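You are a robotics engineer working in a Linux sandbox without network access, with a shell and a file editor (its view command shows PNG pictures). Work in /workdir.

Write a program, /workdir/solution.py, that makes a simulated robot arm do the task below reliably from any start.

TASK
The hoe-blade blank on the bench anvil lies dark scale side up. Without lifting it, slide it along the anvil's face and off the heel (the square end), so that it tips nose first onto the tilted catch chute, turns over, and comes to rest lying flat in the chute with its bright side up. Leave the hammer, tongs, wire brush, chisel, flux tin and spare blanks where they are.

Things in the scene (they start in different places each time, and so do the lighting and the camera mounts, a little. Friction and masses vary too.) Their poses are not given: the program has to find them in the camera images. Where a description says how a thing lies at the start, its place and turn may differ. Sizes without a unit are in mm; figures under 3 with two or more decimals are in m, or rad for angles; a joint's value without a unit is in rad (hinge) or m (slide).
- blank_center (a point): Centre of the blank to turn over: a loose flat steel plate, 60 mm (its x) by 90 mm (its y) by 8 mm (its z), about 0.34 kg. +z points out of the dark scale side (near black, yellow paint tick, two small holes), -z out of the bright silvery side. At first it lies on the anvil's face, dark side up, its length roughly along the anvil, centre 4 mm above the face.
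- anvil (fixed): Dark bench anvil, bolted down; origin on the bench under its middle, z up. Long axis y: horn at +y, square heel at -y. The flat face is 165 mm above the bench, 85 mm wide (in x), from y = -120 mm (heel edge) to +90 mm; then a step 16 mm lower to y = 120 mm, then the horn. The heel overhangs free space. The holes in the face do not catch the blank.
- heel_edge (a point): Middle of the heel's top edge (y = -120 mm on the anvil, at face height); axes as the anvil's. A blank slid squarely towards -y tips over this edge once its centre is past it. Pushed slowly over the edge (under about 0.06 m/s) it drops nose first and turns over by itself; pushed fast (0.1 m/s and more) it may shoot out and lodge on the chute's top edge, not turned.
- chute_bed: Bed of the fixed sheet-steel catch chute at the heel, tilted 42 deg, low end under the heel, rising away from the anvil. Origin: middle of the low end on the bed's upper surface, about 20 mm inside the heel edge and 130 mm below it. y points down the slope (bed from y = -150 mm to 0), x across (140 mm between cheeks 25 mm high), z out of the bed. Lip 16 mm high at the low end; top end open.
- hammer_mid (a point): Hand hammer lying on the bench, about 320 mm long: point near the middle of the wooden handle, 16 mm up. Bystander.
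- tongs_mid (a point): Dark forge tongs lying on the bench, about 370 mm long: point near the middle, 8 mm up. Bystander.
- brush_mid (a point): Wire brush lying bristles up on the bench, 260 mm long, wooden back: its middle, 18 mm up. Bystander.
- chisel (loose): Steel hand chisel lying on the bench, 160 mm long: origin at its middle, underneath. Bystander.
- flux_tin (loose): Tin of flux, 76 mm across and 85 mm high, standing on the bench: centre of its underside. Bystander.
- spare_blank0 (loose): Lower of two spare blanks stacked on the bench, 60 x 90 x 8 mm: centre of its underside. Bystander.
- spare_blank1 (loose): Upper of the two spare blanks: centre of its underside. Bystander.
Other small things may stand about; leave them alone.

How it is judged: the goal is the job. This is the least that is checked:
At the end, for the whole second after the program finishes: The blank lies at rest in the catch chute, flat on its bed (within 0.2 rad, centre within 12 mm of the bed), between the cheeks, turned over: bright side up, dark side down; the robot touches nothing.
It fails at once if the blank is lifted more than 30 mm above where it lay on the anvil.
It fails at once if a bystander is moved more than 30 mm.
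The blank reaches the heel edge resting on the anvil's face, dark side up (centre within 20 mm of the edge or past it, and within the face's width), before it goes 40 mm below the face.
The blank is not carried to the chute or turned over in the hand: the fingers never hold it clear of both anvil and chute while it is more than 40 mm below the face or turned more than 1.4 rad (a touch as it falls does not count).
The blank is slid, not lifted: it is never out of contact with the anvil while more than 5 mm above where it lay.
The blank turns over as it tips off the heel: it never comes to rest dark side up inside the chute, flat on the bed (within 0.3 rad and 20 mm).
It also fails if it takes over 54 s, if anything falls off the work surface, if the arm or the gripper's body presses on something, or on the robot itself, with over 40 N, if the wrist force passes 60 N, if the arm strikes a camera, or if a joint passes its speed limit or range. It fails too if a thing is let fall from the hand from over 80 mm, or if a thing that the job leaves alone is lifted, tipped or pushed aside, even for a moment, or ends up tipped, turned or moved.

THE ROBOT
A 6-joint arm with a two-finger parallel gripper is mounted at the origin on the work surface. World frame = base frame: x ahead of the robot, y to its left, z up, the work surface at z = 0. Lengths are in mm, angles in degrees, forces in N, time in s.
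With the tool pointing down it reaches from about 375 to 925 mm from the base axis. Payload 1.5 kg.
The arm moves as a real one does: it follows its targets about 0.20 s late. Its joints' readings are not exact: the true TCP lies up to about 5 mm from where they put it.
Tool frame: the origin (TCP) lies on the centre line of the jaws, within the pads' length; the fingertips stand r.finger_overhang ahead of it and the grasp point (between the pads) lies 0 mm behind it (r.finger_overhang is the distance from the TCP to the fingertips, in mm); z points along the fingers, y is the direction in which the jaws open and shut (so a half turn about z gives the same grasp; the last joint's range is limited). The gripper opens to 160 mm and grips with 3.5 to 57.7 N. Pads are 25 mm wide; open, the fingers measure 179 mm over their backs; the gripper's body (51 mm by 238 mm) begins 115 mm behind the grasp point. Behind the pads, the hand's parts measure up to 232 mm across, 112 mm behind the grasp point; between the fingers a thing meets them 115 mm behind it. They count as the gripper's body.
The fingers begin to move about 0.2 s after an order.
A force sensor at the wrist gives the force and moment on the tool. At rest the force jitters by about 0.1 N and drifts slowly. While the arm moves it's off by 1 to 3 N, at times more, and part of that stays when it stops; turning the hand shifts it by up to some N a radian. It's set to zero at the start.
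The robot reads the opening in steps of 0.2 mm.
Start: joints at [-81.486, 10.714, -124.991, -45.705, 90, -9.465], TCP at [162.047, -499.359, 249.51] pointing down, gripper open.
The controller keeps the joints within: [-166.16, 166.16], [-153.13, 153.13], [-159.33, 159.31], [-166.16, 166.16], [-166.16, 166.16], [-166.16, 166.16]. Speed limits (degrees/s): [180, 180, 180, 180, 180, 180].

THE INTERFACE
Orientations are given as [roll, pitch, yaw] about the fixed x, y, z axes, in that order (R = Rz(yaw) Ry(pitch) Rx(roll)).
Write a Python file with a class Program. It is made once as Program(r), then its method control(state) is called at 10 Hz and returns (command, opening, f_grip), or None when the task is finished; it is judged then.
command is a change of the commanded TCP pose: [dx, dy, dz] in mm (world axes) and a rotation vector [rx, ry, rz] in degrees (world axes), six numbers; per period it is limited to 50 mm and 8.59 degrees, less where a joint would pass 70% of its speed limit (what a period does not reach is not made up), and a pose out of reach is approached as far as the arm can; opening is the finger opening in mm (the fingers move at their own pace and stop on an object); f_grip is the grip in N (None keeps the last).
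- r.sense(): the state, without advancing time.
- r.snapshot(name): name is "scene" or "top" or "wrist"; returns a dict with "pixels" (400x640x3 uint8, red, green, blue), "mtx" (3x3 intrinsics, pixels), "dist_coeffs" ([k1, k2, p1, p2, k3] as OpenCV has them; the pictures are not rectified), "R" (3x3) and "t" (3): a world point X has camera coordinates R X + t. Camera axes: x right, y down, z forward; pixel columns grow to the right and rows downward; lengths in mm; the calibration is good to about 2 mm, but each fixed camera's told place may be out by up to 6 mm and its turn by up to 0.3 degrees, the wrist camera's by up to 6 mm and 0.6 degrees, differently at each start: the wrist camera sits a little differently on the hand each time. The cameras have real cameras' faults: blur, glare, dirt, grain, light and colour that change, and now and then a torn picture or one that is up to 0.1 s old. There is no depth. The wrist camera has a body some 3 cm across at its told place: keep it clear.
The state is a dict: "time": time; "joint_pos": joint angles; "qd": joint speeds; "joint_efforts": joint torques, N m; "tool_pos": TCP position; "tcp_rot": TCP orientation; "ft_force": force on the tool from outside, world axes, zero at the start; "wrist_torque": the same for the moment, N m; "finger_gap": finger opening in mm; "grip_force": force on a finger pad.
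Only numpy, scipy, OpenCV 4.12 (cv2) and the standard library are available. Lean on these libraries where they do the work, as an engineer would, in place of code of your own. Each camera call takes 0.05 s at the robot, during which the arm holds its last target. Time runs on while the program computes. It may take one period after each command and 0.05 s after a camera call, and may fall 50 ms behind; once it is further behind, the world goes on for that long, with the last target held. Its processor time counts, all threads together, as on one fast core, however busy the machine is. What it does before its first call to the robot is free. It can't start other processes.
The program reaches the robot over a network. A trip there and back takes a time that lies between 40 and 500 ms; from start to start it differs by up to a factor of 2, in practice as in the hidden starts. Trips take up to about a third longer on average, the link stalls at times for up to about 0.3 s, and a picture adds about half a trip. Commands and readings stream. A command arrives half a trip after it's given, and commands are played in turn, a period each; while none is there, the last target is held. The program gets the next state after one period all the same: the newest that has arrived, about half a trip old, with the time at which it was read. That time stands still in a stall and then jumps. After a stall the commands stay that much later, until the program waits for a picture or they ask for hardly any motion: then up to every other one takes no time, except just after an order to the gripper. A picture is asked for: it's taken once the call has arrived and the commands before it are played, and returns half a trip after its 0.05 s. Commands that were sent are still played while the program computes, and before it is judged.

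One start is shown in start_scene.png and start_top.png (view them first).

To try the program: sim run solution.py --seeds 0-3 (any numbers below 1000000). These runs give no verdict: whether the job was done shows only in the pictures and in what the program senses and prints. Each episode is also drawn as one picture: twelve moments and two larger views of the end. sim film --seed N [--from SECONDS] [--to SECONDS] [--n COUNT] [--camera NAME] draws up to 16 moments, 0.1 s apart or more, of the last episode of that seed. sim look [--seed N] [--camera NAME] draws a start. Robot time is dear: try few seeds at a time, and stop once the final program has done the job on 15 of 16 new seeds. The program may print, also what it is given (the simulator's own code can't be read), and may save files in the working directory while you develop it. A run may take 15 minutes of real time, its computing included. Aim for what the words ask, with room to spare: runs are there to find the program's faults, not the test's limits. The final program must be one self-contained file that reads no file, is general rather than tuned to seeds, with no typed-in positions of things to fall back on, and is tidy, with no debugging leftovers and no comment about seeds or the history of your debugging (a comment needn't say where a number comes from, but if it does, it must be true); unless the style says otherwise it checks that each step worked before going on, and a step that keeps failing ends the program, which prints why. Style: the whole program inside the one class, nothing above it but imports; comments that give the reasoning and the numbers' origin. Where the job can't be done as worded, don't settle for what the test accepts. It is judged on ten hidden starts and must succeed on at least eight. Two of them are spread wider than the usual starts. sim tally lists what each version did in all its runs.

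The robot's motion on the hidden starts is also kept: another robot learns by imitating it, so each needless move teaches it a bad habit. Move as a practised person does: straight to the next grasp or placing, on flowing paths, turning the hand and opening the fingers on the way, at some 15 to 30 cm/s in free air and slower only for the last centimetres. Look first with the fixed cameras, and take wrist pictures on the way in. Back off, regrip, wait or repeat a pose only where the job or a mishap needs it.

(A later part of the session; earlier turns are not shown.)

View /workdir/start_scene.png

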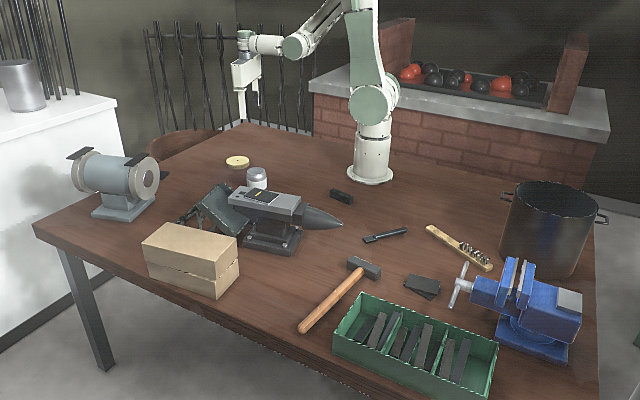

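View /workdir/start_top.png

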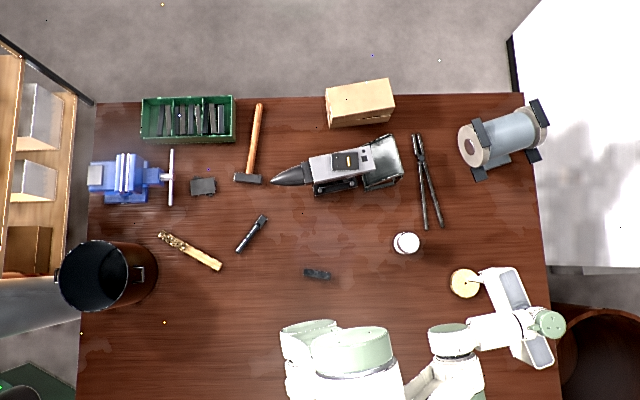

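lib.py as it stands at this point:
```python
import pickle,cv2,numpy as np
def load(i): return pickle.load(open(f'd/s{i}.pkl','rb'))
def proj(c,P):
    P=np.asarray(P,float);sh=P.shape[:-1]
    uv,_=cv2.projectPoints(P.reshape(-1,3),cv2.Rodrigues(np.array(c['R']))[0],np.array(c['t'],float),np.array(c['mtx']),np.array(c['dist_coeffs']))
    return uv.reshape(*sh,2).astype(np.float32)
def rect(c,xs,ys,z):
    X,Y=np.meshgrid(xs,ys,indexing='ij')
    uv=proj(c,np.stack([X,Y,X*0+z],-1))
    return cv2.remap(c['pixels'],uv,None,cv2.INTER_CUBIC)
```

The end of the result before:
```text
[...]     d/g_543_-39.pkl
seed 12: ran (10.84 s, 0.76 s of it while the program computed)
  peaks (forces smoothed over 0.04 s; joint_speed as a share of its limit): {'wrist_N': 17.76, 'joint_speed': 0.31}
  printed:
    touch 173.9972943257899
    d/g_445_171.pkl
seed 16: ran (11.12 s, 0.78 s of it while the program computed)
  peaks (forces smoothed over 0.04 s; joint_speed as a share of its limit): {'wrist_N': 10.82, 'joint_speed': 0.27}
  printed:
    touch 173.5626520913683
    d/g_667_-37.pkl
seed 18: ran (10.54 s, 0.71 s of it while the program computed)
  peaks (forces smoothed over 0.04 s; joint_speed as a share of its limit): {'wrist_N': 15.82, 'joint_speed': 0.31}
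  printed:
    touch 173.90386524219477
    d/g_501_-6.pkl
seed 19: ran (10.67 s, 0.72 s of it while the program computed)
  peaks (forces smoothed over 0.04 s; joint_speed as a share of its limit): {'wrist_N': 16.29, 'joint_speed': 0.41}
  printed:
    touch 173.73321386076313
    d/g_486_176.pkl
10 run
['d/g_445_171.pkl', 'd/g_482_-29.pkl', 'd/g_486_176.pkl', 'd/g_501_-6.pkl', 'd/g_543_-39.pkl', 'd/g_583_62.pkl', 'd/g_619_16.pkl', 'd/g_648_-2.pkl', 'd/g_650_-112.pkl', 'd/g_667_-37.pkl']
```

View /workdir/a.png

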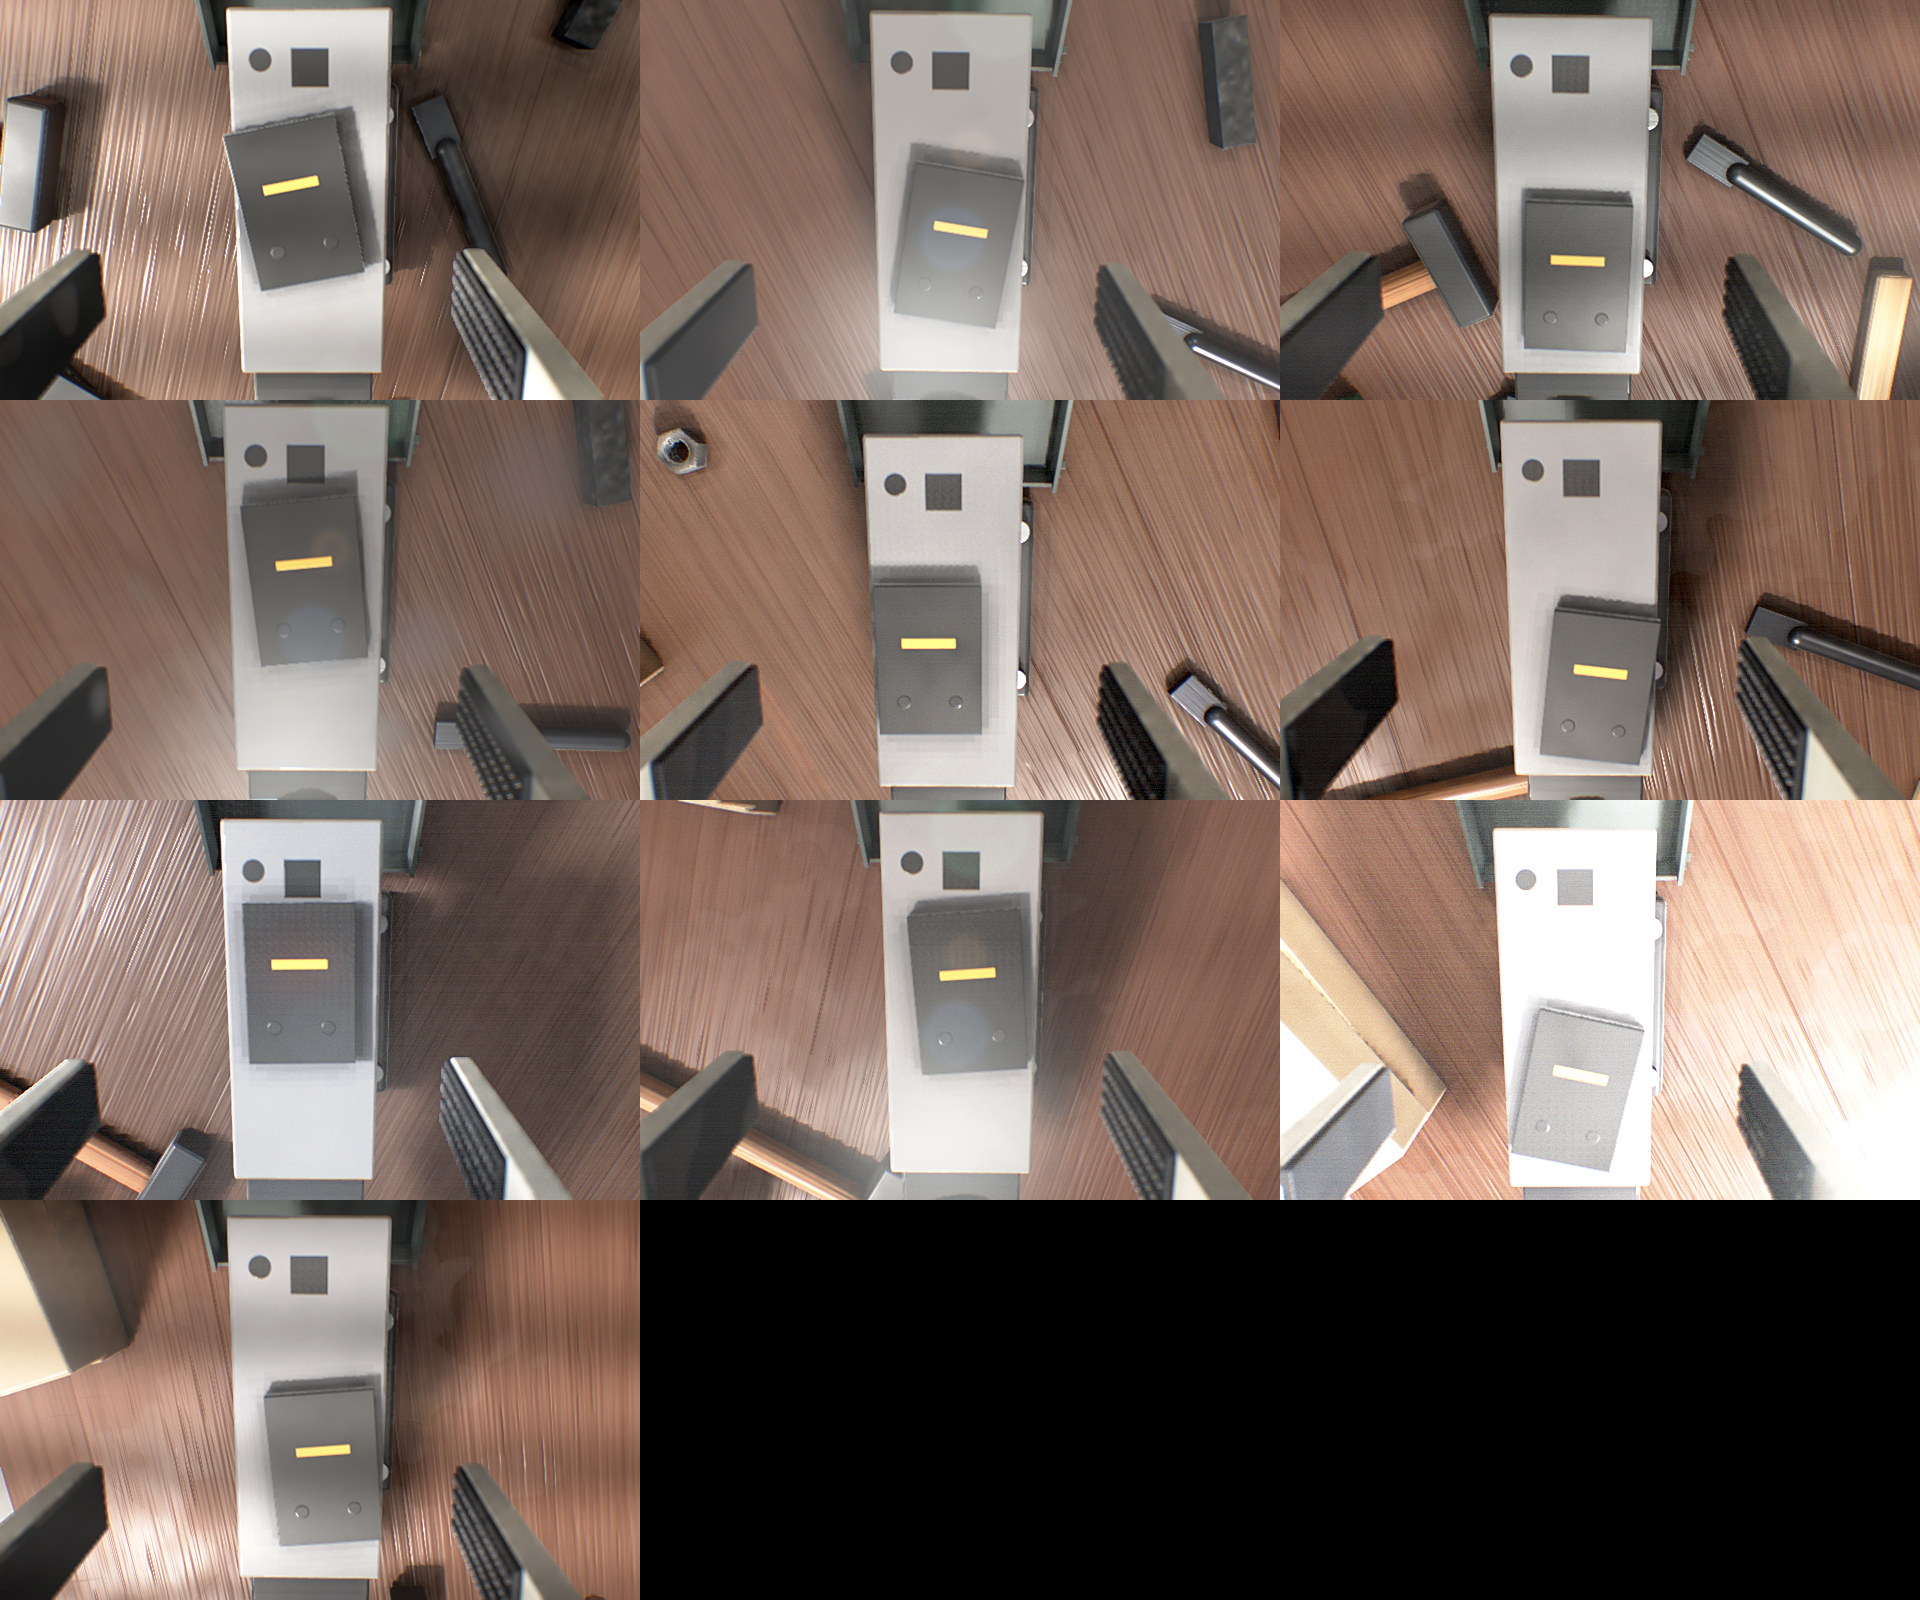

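```bash
cd /workdir; cat > solution.py <<'E'
import cv2
import numpy as np
from scipy.interpolate import BPoly
from scipy.spatial.transform import Rotation


class Program:
    """Slide the blank off the anvil's heel so that it turns over into the chute.

    The fixed cameras find the anvil, and a wrist picture on the way in places
    anvil and blank relative to the fingers. Both fingertips come down behind
    the blank, steer it square and push its centre just past the heel. They
    then rise, which lets it tip, and the wrist camera checks the chute.

    Units are mm, N, s and radians. A place is (x, y, turn) in a plane, and a
    hand pose is (x, y, z, yaw) with the tool pointing down. self.face is the
    place of the middle of the anvil's face in the world (its +y towards the
    horn); self.blank is the place of the blank on that face.
    """

    # Given in the task.
    PERIOD = 0.1
    FACE_Z = 165.0
    FACE_SIZE = (85.0, 210.0)
    HEEL_Y = -FACE_SIZE[1] / 2
    BLANK_SIZE = (60.0, 90.0)
    BLANK_THICKNESS = 8.0
    CHUTE_TILT = np.radians(42)
    CHUTE_FOOT = (HEEL_Y + 20, FACE_Z - 130)  # y and z of the bed's low end
    PAD_WIDTH = 25.0
    # The arm's first target (yaw = joint 1 - joint 6). It cannot be read from
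    # the state, for the arm hangs 10 mm away from it until it is commanded.
    START = (162.047, -499.359, 249.51, np.radians(-81.486 + 9.465))
    MIN_RADIUS = 400.0  # the reach begins at about 375
    WRIST_LIMIT = np.radians(160)  # the last joint stops at 166 degrees

    # Measured by touch at ten places of the anvil: the fingertips meet it
    # 2.0 to 2.5 mm lower than the joints' readings imply.
    TOUCH_OFFSET = -2.25
    # The tips ride about half way up the blank's edge, clear of the face.
    TIP_CLEARANCE = 3.5
    # From this height of the tips the whole face fits the wrist picture, and
    # with this opening the fingers stand on either side of it.
    VIEW_HEIGHT = 140.0
    VIEW_GAP = 120.0
    # Two fingers 9.5 thick then span 49 of the blank's 60 mm tail: a contact
    # that wide steers the blank, where a single point would let it swing.
    PUSH_GAP = 30.0
    RUN_UP = 14.0  # room behind the blank on landing, well above the sighting's error
    # Friction on the fingers can hold the tail down, so that a longer push
    # would feed the blank out level towards the chute's top edge. The push
    # ends with the centre this far past the heel.
    OVERHANG = 10.0

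    FREE_SPEED = 280.0
    SLIDE_SPEED = 80.0
    SLOW_SPEED = 35.0  # meeting the blank, and at the heel (the task says under 60)
    ACCELERATION = 500.0
    # Sliding the blank takes about 3 N and the sensor may be 3 N off.
    DRAG_FORCE = 10.0
    JAM_FORCE = 20.0

    MIN_SCORE = 0.3
    TRIES = 3

    class Failure(Exception):
        """A step kept failing; the message says why."""

    def __init__(self, r):
        self.r = r
        self.state = None
        self.target = np.array(self.START)
        self.gap = self.VIEW_GAP
        self.face = self.blank = None
        self.sightings = []  # places at which the blank was seen since it last moved
        self.touch_z = self.FACE_Z + r.finger_overhang + self.TOUCH_OFFSET
        self.steps = self.job()

    def control(self, state):
        self.state = state
        try:
            pose = next(self.steps)
        except StopIteration:
            return None
        except self.Failure as reason:
            print(f"Stopped: {reason}.")
            return None
        dx, dy, dz, turn = pose - self.target
        self.target = pose
        return [dx, dy, dz, 0.0, 0.0, np.degrees(turn)], self.gap, None

    # ---- The job. Generators yield one hand pose per period. ----

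    def job(self):
        self.survey()
        for attempt in range(self.TRIES):
            yield from self.approach()
            self.sight()
            # A blank left on the face was ridden over or pushed too short,
            # so each further try goes a little lower and further.
            yield from self.push(self.TIP_CLEARANCE - 1.5 * attempt,
                                 self.OVERHANG + 4.0 * attempt)
            yield from self.release()
            if (yield from self.check_chute()):
                print("Done: the blank lies in the chute, bright side up.")
                return
            print("The blank is not seen bright side up in the chute; looking on the anvil.")
        raise self.Failure(f"the blank did not reach the chute in {self.TRIES} pushes")

    def approach(self):
        """Go straight to above the face, which lies on the way to the blank's tail."""
        # 20 mm to the heel of the face's middle centres the face in the picture.
        goal = self.hand_pose((0, -20, 0), self.VIEW_HEIGHT)
        path = np.linspace(self.target, goal, 60)
        radius = np.hypot(path[:, 0], path[:, 1])
        least = min(self.MIN_RADIUS, radius[0], radius[-1])
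        path[:, :2] *= np.maximum(1, least / radius)[:, None]
        self.gap = self.VIEW_GAP
        yield from self.follow(path, self.FREE_SPEED)
        yield from self.settle()

    def push(self, height, overhang):
        """Come down behind the blank and slide it to the heel, in one stroke."""
        x, y, turn = self.blank
        length = max(y - (self.HEEL_Y - overhang), 5.0)
        behind = (self.BLANK_SIZE[1] + self.PAD_WIDTH) / 2

        # The hand meets the tail squarely. It straightens the blank in the
        # first half of the slide and eases it to the centre line all along.
        travel = np.linspace(-self.RUN_UP, length, 80)
        slide = []
        for gone in travel:
            done = max(gone, 0) / length
            blank = (x * self.fade(done), y - done * length, turn * self.fade(2 * done))
            hand = self.compose(blank, (0, behind - min(gone, 0), 0))
            slide.append(self.hand_pose(hand, height))
        slide_speed = np.where((travel < 3) | (travel > length - overhang - 15),
                               self.SLOW_SPEED, self.SLIDE_SPEED)

        # The descent ends vertically, so the tips clear the blank's tail.
        above = slide[0] + (0, 0, 0.7 * (self.target[2] - slide[0][2]), 0)
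        descent = self.curve(self.target, above, slide[0])[:-1]
        descent_speed = np.where(descent[:, 2] < slide[0][2] + self.BLANK_THICKNESS,
                                 self.SLOW_SPEED, self.FREE_SPEED)

        self.gap = self.PUSH_GAP
        self.sightings = []
        unloaded = np.array(self.r.sense()["ft_force"])
        relief = 0.0
        for pose in self.follow(np.vstack([descent, slide]), np.r_[descent_speed, slide_speed]):
            force = self.state["ft_force"] - unloaded
            if np.linalg.norm(force) > self.JAM_FORCE:
                print(f"The fingers met {np.linalg.norm(force):.0f} N; breaking off the push.")
                return
            if force[2] > self.DRAG_FORCE:
                # The tips rub on the face. The arm gives only 1 mm for 14 N,
                # so small steps are enough.
                relief = min(relief + 0.4, self.TIP_CLEARANCE)
            yield pose + (0, 0, relief, 0)

    def release(self):
        """Rise to free the tail, leaning forward higher up to see into the chute."""
        start = self.target
        ahead = 20 * np.array([np.cos(start[3]), np.sin(start[3]), 0, 0])
        up = np.array([0, 0, 70, 0])  # the tail swings no higher than 45
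        path = self.curve(start, start + 0.7 * up, start + up + ahead)
        beside_tail = path[:, 2] < start[2] + self.BLANK_THICKNESS
        yield from self.follow(path, np.where(beside_tail, self.SLOW_SPEED, self.FREE_SPEED))
        yield from self.settle()

    # ---- Motion ----

    def hand_pose(self, place, height):
        """Hand pose with the tips over a place on the face, camera towards the heel."""
        x, y, turn = self.compose(self.face, place)
        bearing = np.arctan2(y, x)
        wrist = (bearing - (turn - np.pi / 2) + np.pi) % (2 * np.pi) - np.pi
        # A hand held a little askew by its range still pushes the blank square.
        wrist = np.clip(wrist, -self.WRIST_LIMIT, self.WRIST_LIMIT)
        return np.array([x, y, self.touch_z + height, bearing - wrist])

    def follow(self, path, top_speed):
        """Run along a dense path from rest to rest, within each point's top speed."""
        moves = np.diff(path, axis=0)
        # A radian counts as 200 mm, which keeps turning under 80 degrees/s.
        along = np.r_[0, np.cumsum(np.linalg.norm(moves * (1, 1, 1, 200), axis=1))]
        limit = np.full(len(path), top_speed)
        limit[[0, -1]] = 0
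        apart = np.abs(along[:, None] - along)
        speed = np.sqrt((limit ** 2 + 2 * self.ACCELERATION * apart).min(axis=1))
        time = np.r_[0, np.cumsum(2 * np.diff(along) / (speed[1:] + speed[:-1]))]
        for now in np.linspace(0, time[-1], int(np.ceil(time[-1] / self.PERIOD)) + 1)[1:]:
            yield np.array([np.interp(now, time, column) for column in path.T])

    def settle(self):
        """Let the arm make up its 0.2 s of lag, and check that it arrives."""
        for waited in range(20):
            yield self.target
            # The reading is itself late: once it is this near, the arm will
            # have arrived by the time a picture is taken.
            if waited and np.linalg.norm(self.state["tool_pos"] - self.target[:3]) < 12:
                return
        raise self.Failure("the arm does not reach its target")

    # ---- Seeing ----

    def survey(self):
        """Place the anvil with the fixed cameras, to about 10 mm."""
        for _ in range(self.TRIES):
            shots = [self.r.snapshot(name) for name in ("top", "scene")]
            rough = self.search_bench(shots)
            fits = []
            for shot in shots:
                score, offset = self.match(shot, self.level(rough, self.FACE_Z),
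                                           [self.box(self.FACE_SIZE)], +1,
                                           reach=(30, 30), turns=range(-6, 7), step=2.5)
                if score > self.MIN_SCORE:
                    fits.append((shot, self.compose(rough, offset)))
            if not fits:
                continue
            middle = np.mean([face for _, face in fits], axis=0)
            heading = max(((0, 0, 0), (0, 0, np.pi)),
                          key=lambda way: self.chute_evidence(shots, self.compose(middle, way)))
            self.face = self.compose(middle, heading)
            self.sightings = [self.find_blank(shot, self.compose(face, heading), step=2.5)[1]
                              for shot, face in fits]
            return
        raise self.Failure("the fixed cameras do not show the anvil's face")

    def search_bench(self, shots):
        """Find a bright face with a dark blank on it, anywhere ahead and within reach."""
        step, middle, half = 7.0, np.array([600.0, 0.0]), np.array([448.0, 602.0])
        plane = self.level((*middle, 0), self.FACE_Z)
        fields = [self.edges(self.rectify(shot, plane, half, step), 0.7) for shot in shots]
        size = np.array([18, 18])  # half size in cells; holds the face at any turn
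        best = (-np.inf, None)
        for turn in np.radians(range(-90, 90, 6)):
            face = self.template([self.box(self.FACE_SIZE)], turn, size, step)
            blank = -self.template([self.box(self.BLANK_SIZE)], turn, size, step)
            # Where the blank's centre can be while the blank lies within the face.
            room = self.paint([self.box(np.subtract(self.FACE_SIZE, self.BLANK_SIZE))],
                              turn, size // 2, step) > 0.3
            total = 0
            for field in fields:
                blank_score = cv2.matchTemplate(field, blank, cv2.TM_CCORR)
                # The blank's outline is half as long as the face's and counts half.
                score = (cv2.matchTemplate(field, face, cv2.TM_CCORR)
                         + 0.5 * cv2.dilate(blank_score, room.astype(np.uint8)))
                # Each camera's calibration may be out by a cell.
                total = total + cv2.dilate(score, np.ones((3, 3), np.uint8))
            _, peak, _, cell = cv2.minMaxLoc(total)
            if peak > best[0]:
                best = (peak, np.r_[middle - half + (cell + size) * step, turn])
        return best[1]

    def chute_evidence(self, shots, face):
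        """Tell heel from horn: the chute is grey where the horn leaves red wood in view."""
        # The upper third of the bed, which the anvil hides least.
        patch = np.vstack([self.rectify(shot, self.bed(face, 125, 0), (65, 20), 5.0)
                           for shot in shots])
        red, green = patch[..., 0], patch[..., 1]
        return np.mean((green - red) / (green + red + 1))

    def sight(self):
        """Place anvil and blank relative to the fingers, from a wrist picture."""
        for _ in range(self.TRIES + 1):
            shot = self.r.snapshot("wrist")
            # The camera may sit 6 mm higher or lower than told; the size of
            # the face in the picture shows by how much.
            fits = []
            for rise in (-6, -3, 0, 3, 6):
                moved = self.move_camera(shot, (0, 0, rise))
                fits.append((*self.match(moved, self.level(self.face, self.FACE_Z),
                                         [self.box(self.FACE_SIZE)], +1, reach=(30, 30),
                                         turns=range(-2, 3), step=1.5), moved))
            face_score, offset, shot = max(fits, key=lambda fit: fit[0])
            face = self.compose(self.face, offset)
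            blank_score, blank = self.find_blank(shot, face, step=1.5)
            if min(face_score, blank_score) < self.MIN_SCORE:
                continue
            # A torn picture must not put the fingers on top of the blank, so
            # some other picture has to agree, within about half the run-up.
            agreed = any(np.all(np.abs(blank - seen) < (8, 8, np.radians(7)))
                         for seen in self.sightings)
            self.sightings.append(blank)
            if agreed:
                self.face, self.blank = face - self.mounting_error(shot), blank
                return
        raise self.Failure("the wrist camera does not show the blank on the anvil's face")

    def find_blank(self, shot, face, step):
        """Score and place of the dark blank, anywhere on the face."""
        return self.match(shot, self.level(face, self.FACE_Z + self.BLANK_THICKNESS),
                          [self.box(self.BLANK_SIZE)], -1,
                          reach=(30, 110), turns=range(-30, 31, 2), step=step)

    def mounting_error(self, shot):
        """How far the dark pads appear from where they are; all else is off by as much."""
        state = self.r.sense()
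        tool = Rotation.from_euler("xyz", state["tcp_rot"], degrees=True)
        eye = -shot["R"].T @ shot["t"]
        tip, inner = self.r.finger_overhang, state["finger_gap"] / 2
        origin = state["tool_pos"] + tool.apply((0, 0, tip))
        outlines = []
        for side in (-1, 1):
            corners = state["tool_pos"] + tool.apply(
                [(x, side * y, z) for x in (-self.PW / 2, self.PW / 2)
                 for y in (inner, inner + self.PT) for z in (tip - self.PL, tip)])
            rays = corners - eye
            cast = eye + rays * (origin[2] - eye[2]) / rays[:, 2:] - origin
            outlines.append(cv2.convexHull(cast[:, :2].astype(np.float32))[:, 0])
        score, offset = self.match(shot, (origin, np.eye(3)), outlines, -1,
                                   reach=(10, 10), turns=[0], step=0.7)
        self.dbg=(score,offset)
        return offset if score > self.MIN_SCORE else np.zeros(3)

    def check_chute(self):
        """Whether a bright plate of the blank's size lies flat at the foot of the bed."""
        plane = self.bed(self.face, self.BLANK_SIZE[1] / 2, self.BLANK_THICKNESS)
        for _ in range(self.TRIES):
            score, _ = self.match(self.r.snapshot("wrist"), plane, [self.box(self.BLANK_SIZE)],
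                                  +1, reach=(44, 24), turns=range(-24, 25, 3), step=2.0)
            if score > self.MIN_SCORE:
                return True
            yield from self.settle()
        return False

    # ---- Matching outlines in a plane, which is given as (origin, axes) ----

    def match(self, shot, plane, outlines, tone, reach, turns, step):
        """Best score and place of a shape brighter (tone +1) or darker (-1) than its ground.

        It is sought within +-reach of the plane's origin, at the given turns
        (degrees), on a grid of the given step.
        """
        turns = np.radians(turns)
        corners = np.vstack([self.turned(np.vstack(outlines), turn) for turn in turns])
        size = np.ceil(np.abs(corners).max(axis=0) / step).astype(int) + 3
        play = np.round(np.divide(reach, step))
        field = self.edges(self.rectify(shot, plane, (size + play) * step, step), 1.0)
        best = (-np.inf, None)
        for turn in turns:
            template = tone * self.template(outlines, turn, size, step)
            _, score, _, cell = cv2.minMaxLoc(cv2.matchTemplate(field, template, cv2.TM_CCORR))
            if score > best[0]:
                best = (score, np.r_[(cell - play) * step, turn])
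        return best

    @staticmethod
    def rectify(shot, plane, half, step):
        """The picture laid onto a plane, +-half about its origin; columns along x."""
        origin, axes = plane
        cells = np.round(np.divide(half, step)).astype(int)
        grid = np.c_[axes[:, :2] * step, origin - axes[:, :2] @ cells * step]
        to_camera = shot["R"] @ grid
        to_camera[:, 2] += shot["t"]
        maps = cv2.initUndistortRectifyMap(shot["mtx"], shot["dist_coeffs"],
                                           np.linalg.inv(to_camera), np.eye(3),
                                           (2 * cells + 1).tolist(), cv2.CV_32FC1)
        # A light blur keeps grain out of a grid that is coarser than the pixels.
        pixels = cv2.GaussianBlur(shot["pixels"], (3, 3), 0)
        return cv2.remap(pixels, *maps, cv2.INTER_LINEAR,
                         borderMode=cv2.BORDER_REPLICATE).astype(np.float32)

    def edges(self, image, blur):
        """Gradients with their strength capped softly, so that light and glare matter little."""
        # Without red, steel stands out best from the red-brown bench.
        gradient = self.gradient(image[..., 1:].mean(axis=2), blur)
        strength = np.linalg.norm(gradient, axis=2, keepdims=True)
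        return gradient / (strength + np.float32(np.percentile(strength, 85) + 1))

    def template(self, outlines, turn, size, step):
        """Gradients of a bright shape, scaled so that a flawless match scores 1."""
        gradient = self.gradient(self.paint(outlines, turn, size, step), 0.7)
        return gradient / np.linalg.norm(gradient, axis=2).sum()

    def paint(self, outlines, turn, size, step):
        """Filled outlines on a grid of +-size cells, drawn 4 times finer for smooth edges."""
        canvas = np.zeros(4 * (2 * size[::-1] + 1), np.uint8)
        for outline in outlines:
            points = (self.turned(outline, turn) / step + size) * 4 + 1.5
            cv2.fillPoly(canvas, [np.round(points).astype(np.int32)], 255)
        canvas = cv2.resize(canvas, None, fx=0.25, fy=0.25, interpolation=cv2.INTER_AREA)
        return canvas.astype(np.float32) / 255

    @staticmethod
    def gradient(image, blur):
        image = cv2.GaussianBlur(image, (0, 0), blur)
        return np.dstack([cv2.Sobel(image, cv2.CV_32F, 1, 0), cv2.Sobel(image, cv2.CV_32F, 0, 1)])

    @staticmethod
    def move_camera(shot, shift):
        return {**shot, "t": shot["t"] - shot["R"] @ shift}

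    # ---- Geometry ----

    @staticmethod
    def level(place, z):
        """The level plane at height z, with its origin and axes at a place."""
        return np.r_[place[:2], z], Rotation.from_euler("z", place[2]).as_matrix()

    def bed(self, face, uphill, above):
        """The plane some way above the chute's bed, its origin uphill of the low end."""
        axes = Rotation.from_euler("xz", (-self.CHUTE_TILT, face[2])).as_matrix()
        foot_y, foot_z = self.CHUTE_FOOT
        foot = np.r_[self.compose(face, (0, foot_y, 0))[:2], foot_z]
        return foot + axes @ (0, -uphill, above), axes

    def compose(self, frame, place):
        """A place given within a frame, as seen from outside that frame."""
        return np.add(frame, np.r_[self.turned(place[:2], frame[2]), place[2]])

    @staticmethod
    def turned(points, turn):
        cos, sin = np.cos(turn), np.sin(turn)
        return np.asarray(points) @ [[cos, sin], [-sin, cos]]

    @staticmethod
    def box(size):
        return np.array([(-1, -1), (1, -1), (1, 1), (-1, 1)]) * size / 2

    @staticmethod
    def curve(*poses):
        """A dense Bezier path with the given control poses."""
        return BPoly(np.array(poses)[:, None], [0, 1])(np.linspace(0, 1, 80))

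    @staticmethod
    def fade(done):
        """From 1 to 0, smoothly at both ends, as done goes from 0 to 1."""
        return (1 + np.cos(np.pi * min(done, 1))) / 2
E
cat > t1.py <<'E'
from lib import *
from solution import Program
import time,glob
np.set_printoptions(precision=2,suppress=True,linewidth=200)
class R:
    finger_overhang=11.
    def __init__(s,d,st=None): s.d=d; s.st=st
    def snapshot(s,n): return s.d[n]
    def sense(s): return s.st
class P(Program):
    PW,PT,PL=25,2,45
    def match(s,*a,**k):
        o=super().match(*a,**k); s.sc.append(o[0]); s.ms.append((a,o)); return o
def mk(d,st=None):
    p=P(R(d,st)); p.sc=[]; p.ms=[]; return p
def draw(p,im,m,col):
    (shot,(o,ax),outs,_),(sc,pl)=m
    for q in outs:
        q=p.turned(q,pl[2])+pl[:2]
        cv2.polylines(im,[np.round(proj(shot,o+q@ax[:,:2].T)*16).astype(np.int32)],True,col,1,cv2.LINE_AA,4)
if __name__=='__main__':
    for i in range(20):
        d=load(i); p=mk(d); t=time.process_time(); p.survey(); t=time.process_time()-t
        ev=[p.chute_evidence([d[n]],p.face)-p.chute_evidence([d[n]],p.face+[0,0,np.pi]) for n in('top','scene')]
        print(i,p.face*[1,1,57.3],np.array(p.sc),'ev',np.array(ev),*[s*[1,1,57.3] for s in p.sightings],'%.2fs'%t)
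    ims=[]
    for f in sorted(glob.glob('d/g_*')):
        d=pickle.load(open(f,'rb')); c,st=d['pics']['v1']; p=mk({'wrist':c},st); p.face=np.r_[d['C'],d['a']]; f0=p.face
        t=time.process_time(); p.sight(); t=time.process_time()-t
        print(f,np.array(p.sc[-7:]),p.turned((p.face-f0)[:2],0),p.blank*[1,1,57.3],d['B'],p.dbg[1],'%.2f'%(t/2))
        im=c['pixels'][...,::-1].copy()
        draw(p,im,max(p.ms[-7:-2],key=lambda m:m[1][0]),(0,0,255)); draw(p,im,p.ms[-2],(0,255,0)); draw(p,im,p.ms[-1],(255,255,0)); ims.append(im)
    for f in (650,619,482):
        d=pickle.load(open(f'd/e_{f}.pkl','rb'))
        for k in ('e','v1','f'):
            c,st=d['pics'][k]; p=mk({'wrist':c},st); p.face=np.r_[d['C'],d['a']]; next(p.check_chute(),0); print(f,k,p.ms[0][1])
        im=c['pixels'][...,::-1].copy(); draw(p,im,p.ms[0],(0,0,255)); ims.append(im)
    del ims[11]
    cv2.imwrite('a.png',np.vstack([np.hstack(ims[k:k+3]) for k in range(0,12,3)]))
E
python3 t1.py
```

View /workdir/a.png

```text
0 [ 649.96 -112.34  -28.  ] [0.55 0.46 0.41 0.48] ev [0.14 0.05] [  2.5  40.  -12. ] [  2.5  40.  -10. ] 0.38s
1 [620.49  15.14  26.  ] [0.5  0.34 0.39 0.38] ev [0.09 0.05] [ -2.5 -17.5   0. ] [ -2.5 -17.5   0. ] 0.37s
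2 [481.63 -29.65 -23.  ] [0.57 0.45 0.5  0.44] ev [0.16 0.06] [-2.5 22.5 -8. ] [ 2.5 22.5 -8. ] 0.36s
3 [ 499.84 -138.23    4.5 ] [0.53 0.44 0.47 0.47] ev [0.14 0.06] [  2.5 -17.5   0. ] [ 10. -15.   0.] 0.38s
4 [ 645.43 -106.53  -23.5 ] [0.55 0.4  0.5  0.51] ev [0.16 0.05] [ 0. 40. -2.] [ 2.5 37.5 -4. ] 0.36s
5 [583.    62.82 -12.5 ] [0.51 0.41 0.22 0.41] ev [0.08 0.04] [-7.5 42.5 -4. ] [-5. 45. -8.] 0.36s
6 [491.27  35.2   -7.  ] [0.53 0.46 0.38 0.41] ev [0.14 0.03] [  7.5 -12.5  10. ] [ 10. -15.   6.] 0.36s
7 [457.76  96.45 -15.5 ] [0.55 0.45 0.38 0.46] ev [0.14 0.03] [ 7.5 10.  -8. ] [10.   7.5 -6. ] 0.36s
8 [525.02  47.91  16.5 ] [0.55 0.46 0.44 0.44] ev [0.16 0.06] [-5.   7.5 -4. ] [ 0.   7.5 -8. ] 0.37s
9 [647.97  -1.12  15.  ] [0.47 0.45 0.37 0.37] ev [0.06 0.07] [ -5. -10.   4.] [  0. -10.   4.] 0.36s
10 [529.87 -99.24  -3.5 ] [0.56 0.46 0.53 0.45] ev [0.15 0.06] [ 0.  17.5  0. ] [ 7.5 17.5  0. ] 0.36s
11 [543.37 -38.46 -27.5 ] [0.32 0.49 0.34 0.48] ev [0.02 0.06] [ 5. 20.  2.] [10.  17.5  0. ] 0.37s
12 [445.48 170.45  13.  ] [0.54 0.36 0.49 0.47] ev [0.16 0.06] [ 2.5 -2.5 10. ] [10.  -2.5 10. ] 0.36s
13 [575.04  57.3  -14.5 ] [0.51 0.53 0.43 0.53] ev [0.11 0.04] [ 7.5 40.  10. ] [12.5 45.   4. ] 0.38s
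14 [544.06  14.91  21.5 ] [0.54 0.4  0.45 0.45] ev [0.11 0.05] [  0.   17.5 -10. ] [  5.  15. -12.] 0.37s
15 [528.33  25.19  -8.5 ] [0.55 0.5  0.44 0.54] ev [0.15 0.06] [ 2.5 32.5 -4. ] [10. 35. -4.] 0.36s
16 [667.25 -37.22  -9.  ] [0.55 0.42 0.32 0.45] ev [0.13 0.04] [-5. 30.  4.] [-7.5 30.   4. ] 0.36s
17 [ 511.42 -100.94   -7.5 ] [0.56 0.47 0.39 0.42] ev [0.15 0.05] [  5.  -22.5   4. ] [ 12.5 -22.5   2. ] 0.37s
18 [500.86  -6.49 -24.  ] [0.52 0.51 0.43 0.47] ev [0.04 0.05] [  0. -15.   4.] [  5.  -12.5   4. ] 0.37s
19 [486.22 177.16 -25.  ] [0.57 0.4  0.48 0.44] ev [0.11 0.05] [-2.5 37.5 -2. ] [ 2.5 40.  -2. ] 0.37s
d/g_445_171.pkl [0.56 0.61 0.64 0.64 0.62 0.45 0.3 ] [ -7.7  -12.84] [ 3. -3. 12.] [ 6.75 -2.25  0.17] [3.5 4.2 0. ] 0.15
d/g_482_-29.pkl [0.52 0.55 0.61 0.64 0.65 0.44 0.38] [-9.95 -8.19] [-3. 12. -6.] [-1.5  21.75 -0.14] [0.7 5.6 0. ] 0.16
d/g_486_176.pkl [0.46 0.49 0.54 0.59 0.61 0.45 0.3 ] [-0.62 -5.98] [-3.  31.5 -2. ] [-1.5  39.75 -0.03] [2.8 0.  0. ] 0.15
d/g_501_-6.pkl [0.53 0.6  0.64 0.65 0.64 0.45 0.37] [ -7.77 -10.59] [  0.  -25.5   6. ] [  1.5 -13.5   0.1] [0.  4.2 0. ] 0.15
d/g_543_-39.pkl [0.38 0.41 0.44 0.49 0.54 0.3  0.42] [-0.61 -0.93] [ 7.5 18.   0. ] [ 8.25 19.5   0.  ] [0.  6.3 0. ] 0.15
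Traceback (most recent call last):
  File "/workdir/t1.py", line 29, in <module>
    t=time.process_time(); p.sight(); t=time.process_time()-t
                           ~~~~~~~^^
  File "/workdir/solution.py", line 289, in sight
    raise self.Failure("the wrist camera does not show the blank on the anvil's face")
solution.Program.Failure: the wrist camera does not show the blank on the anvil's face
```

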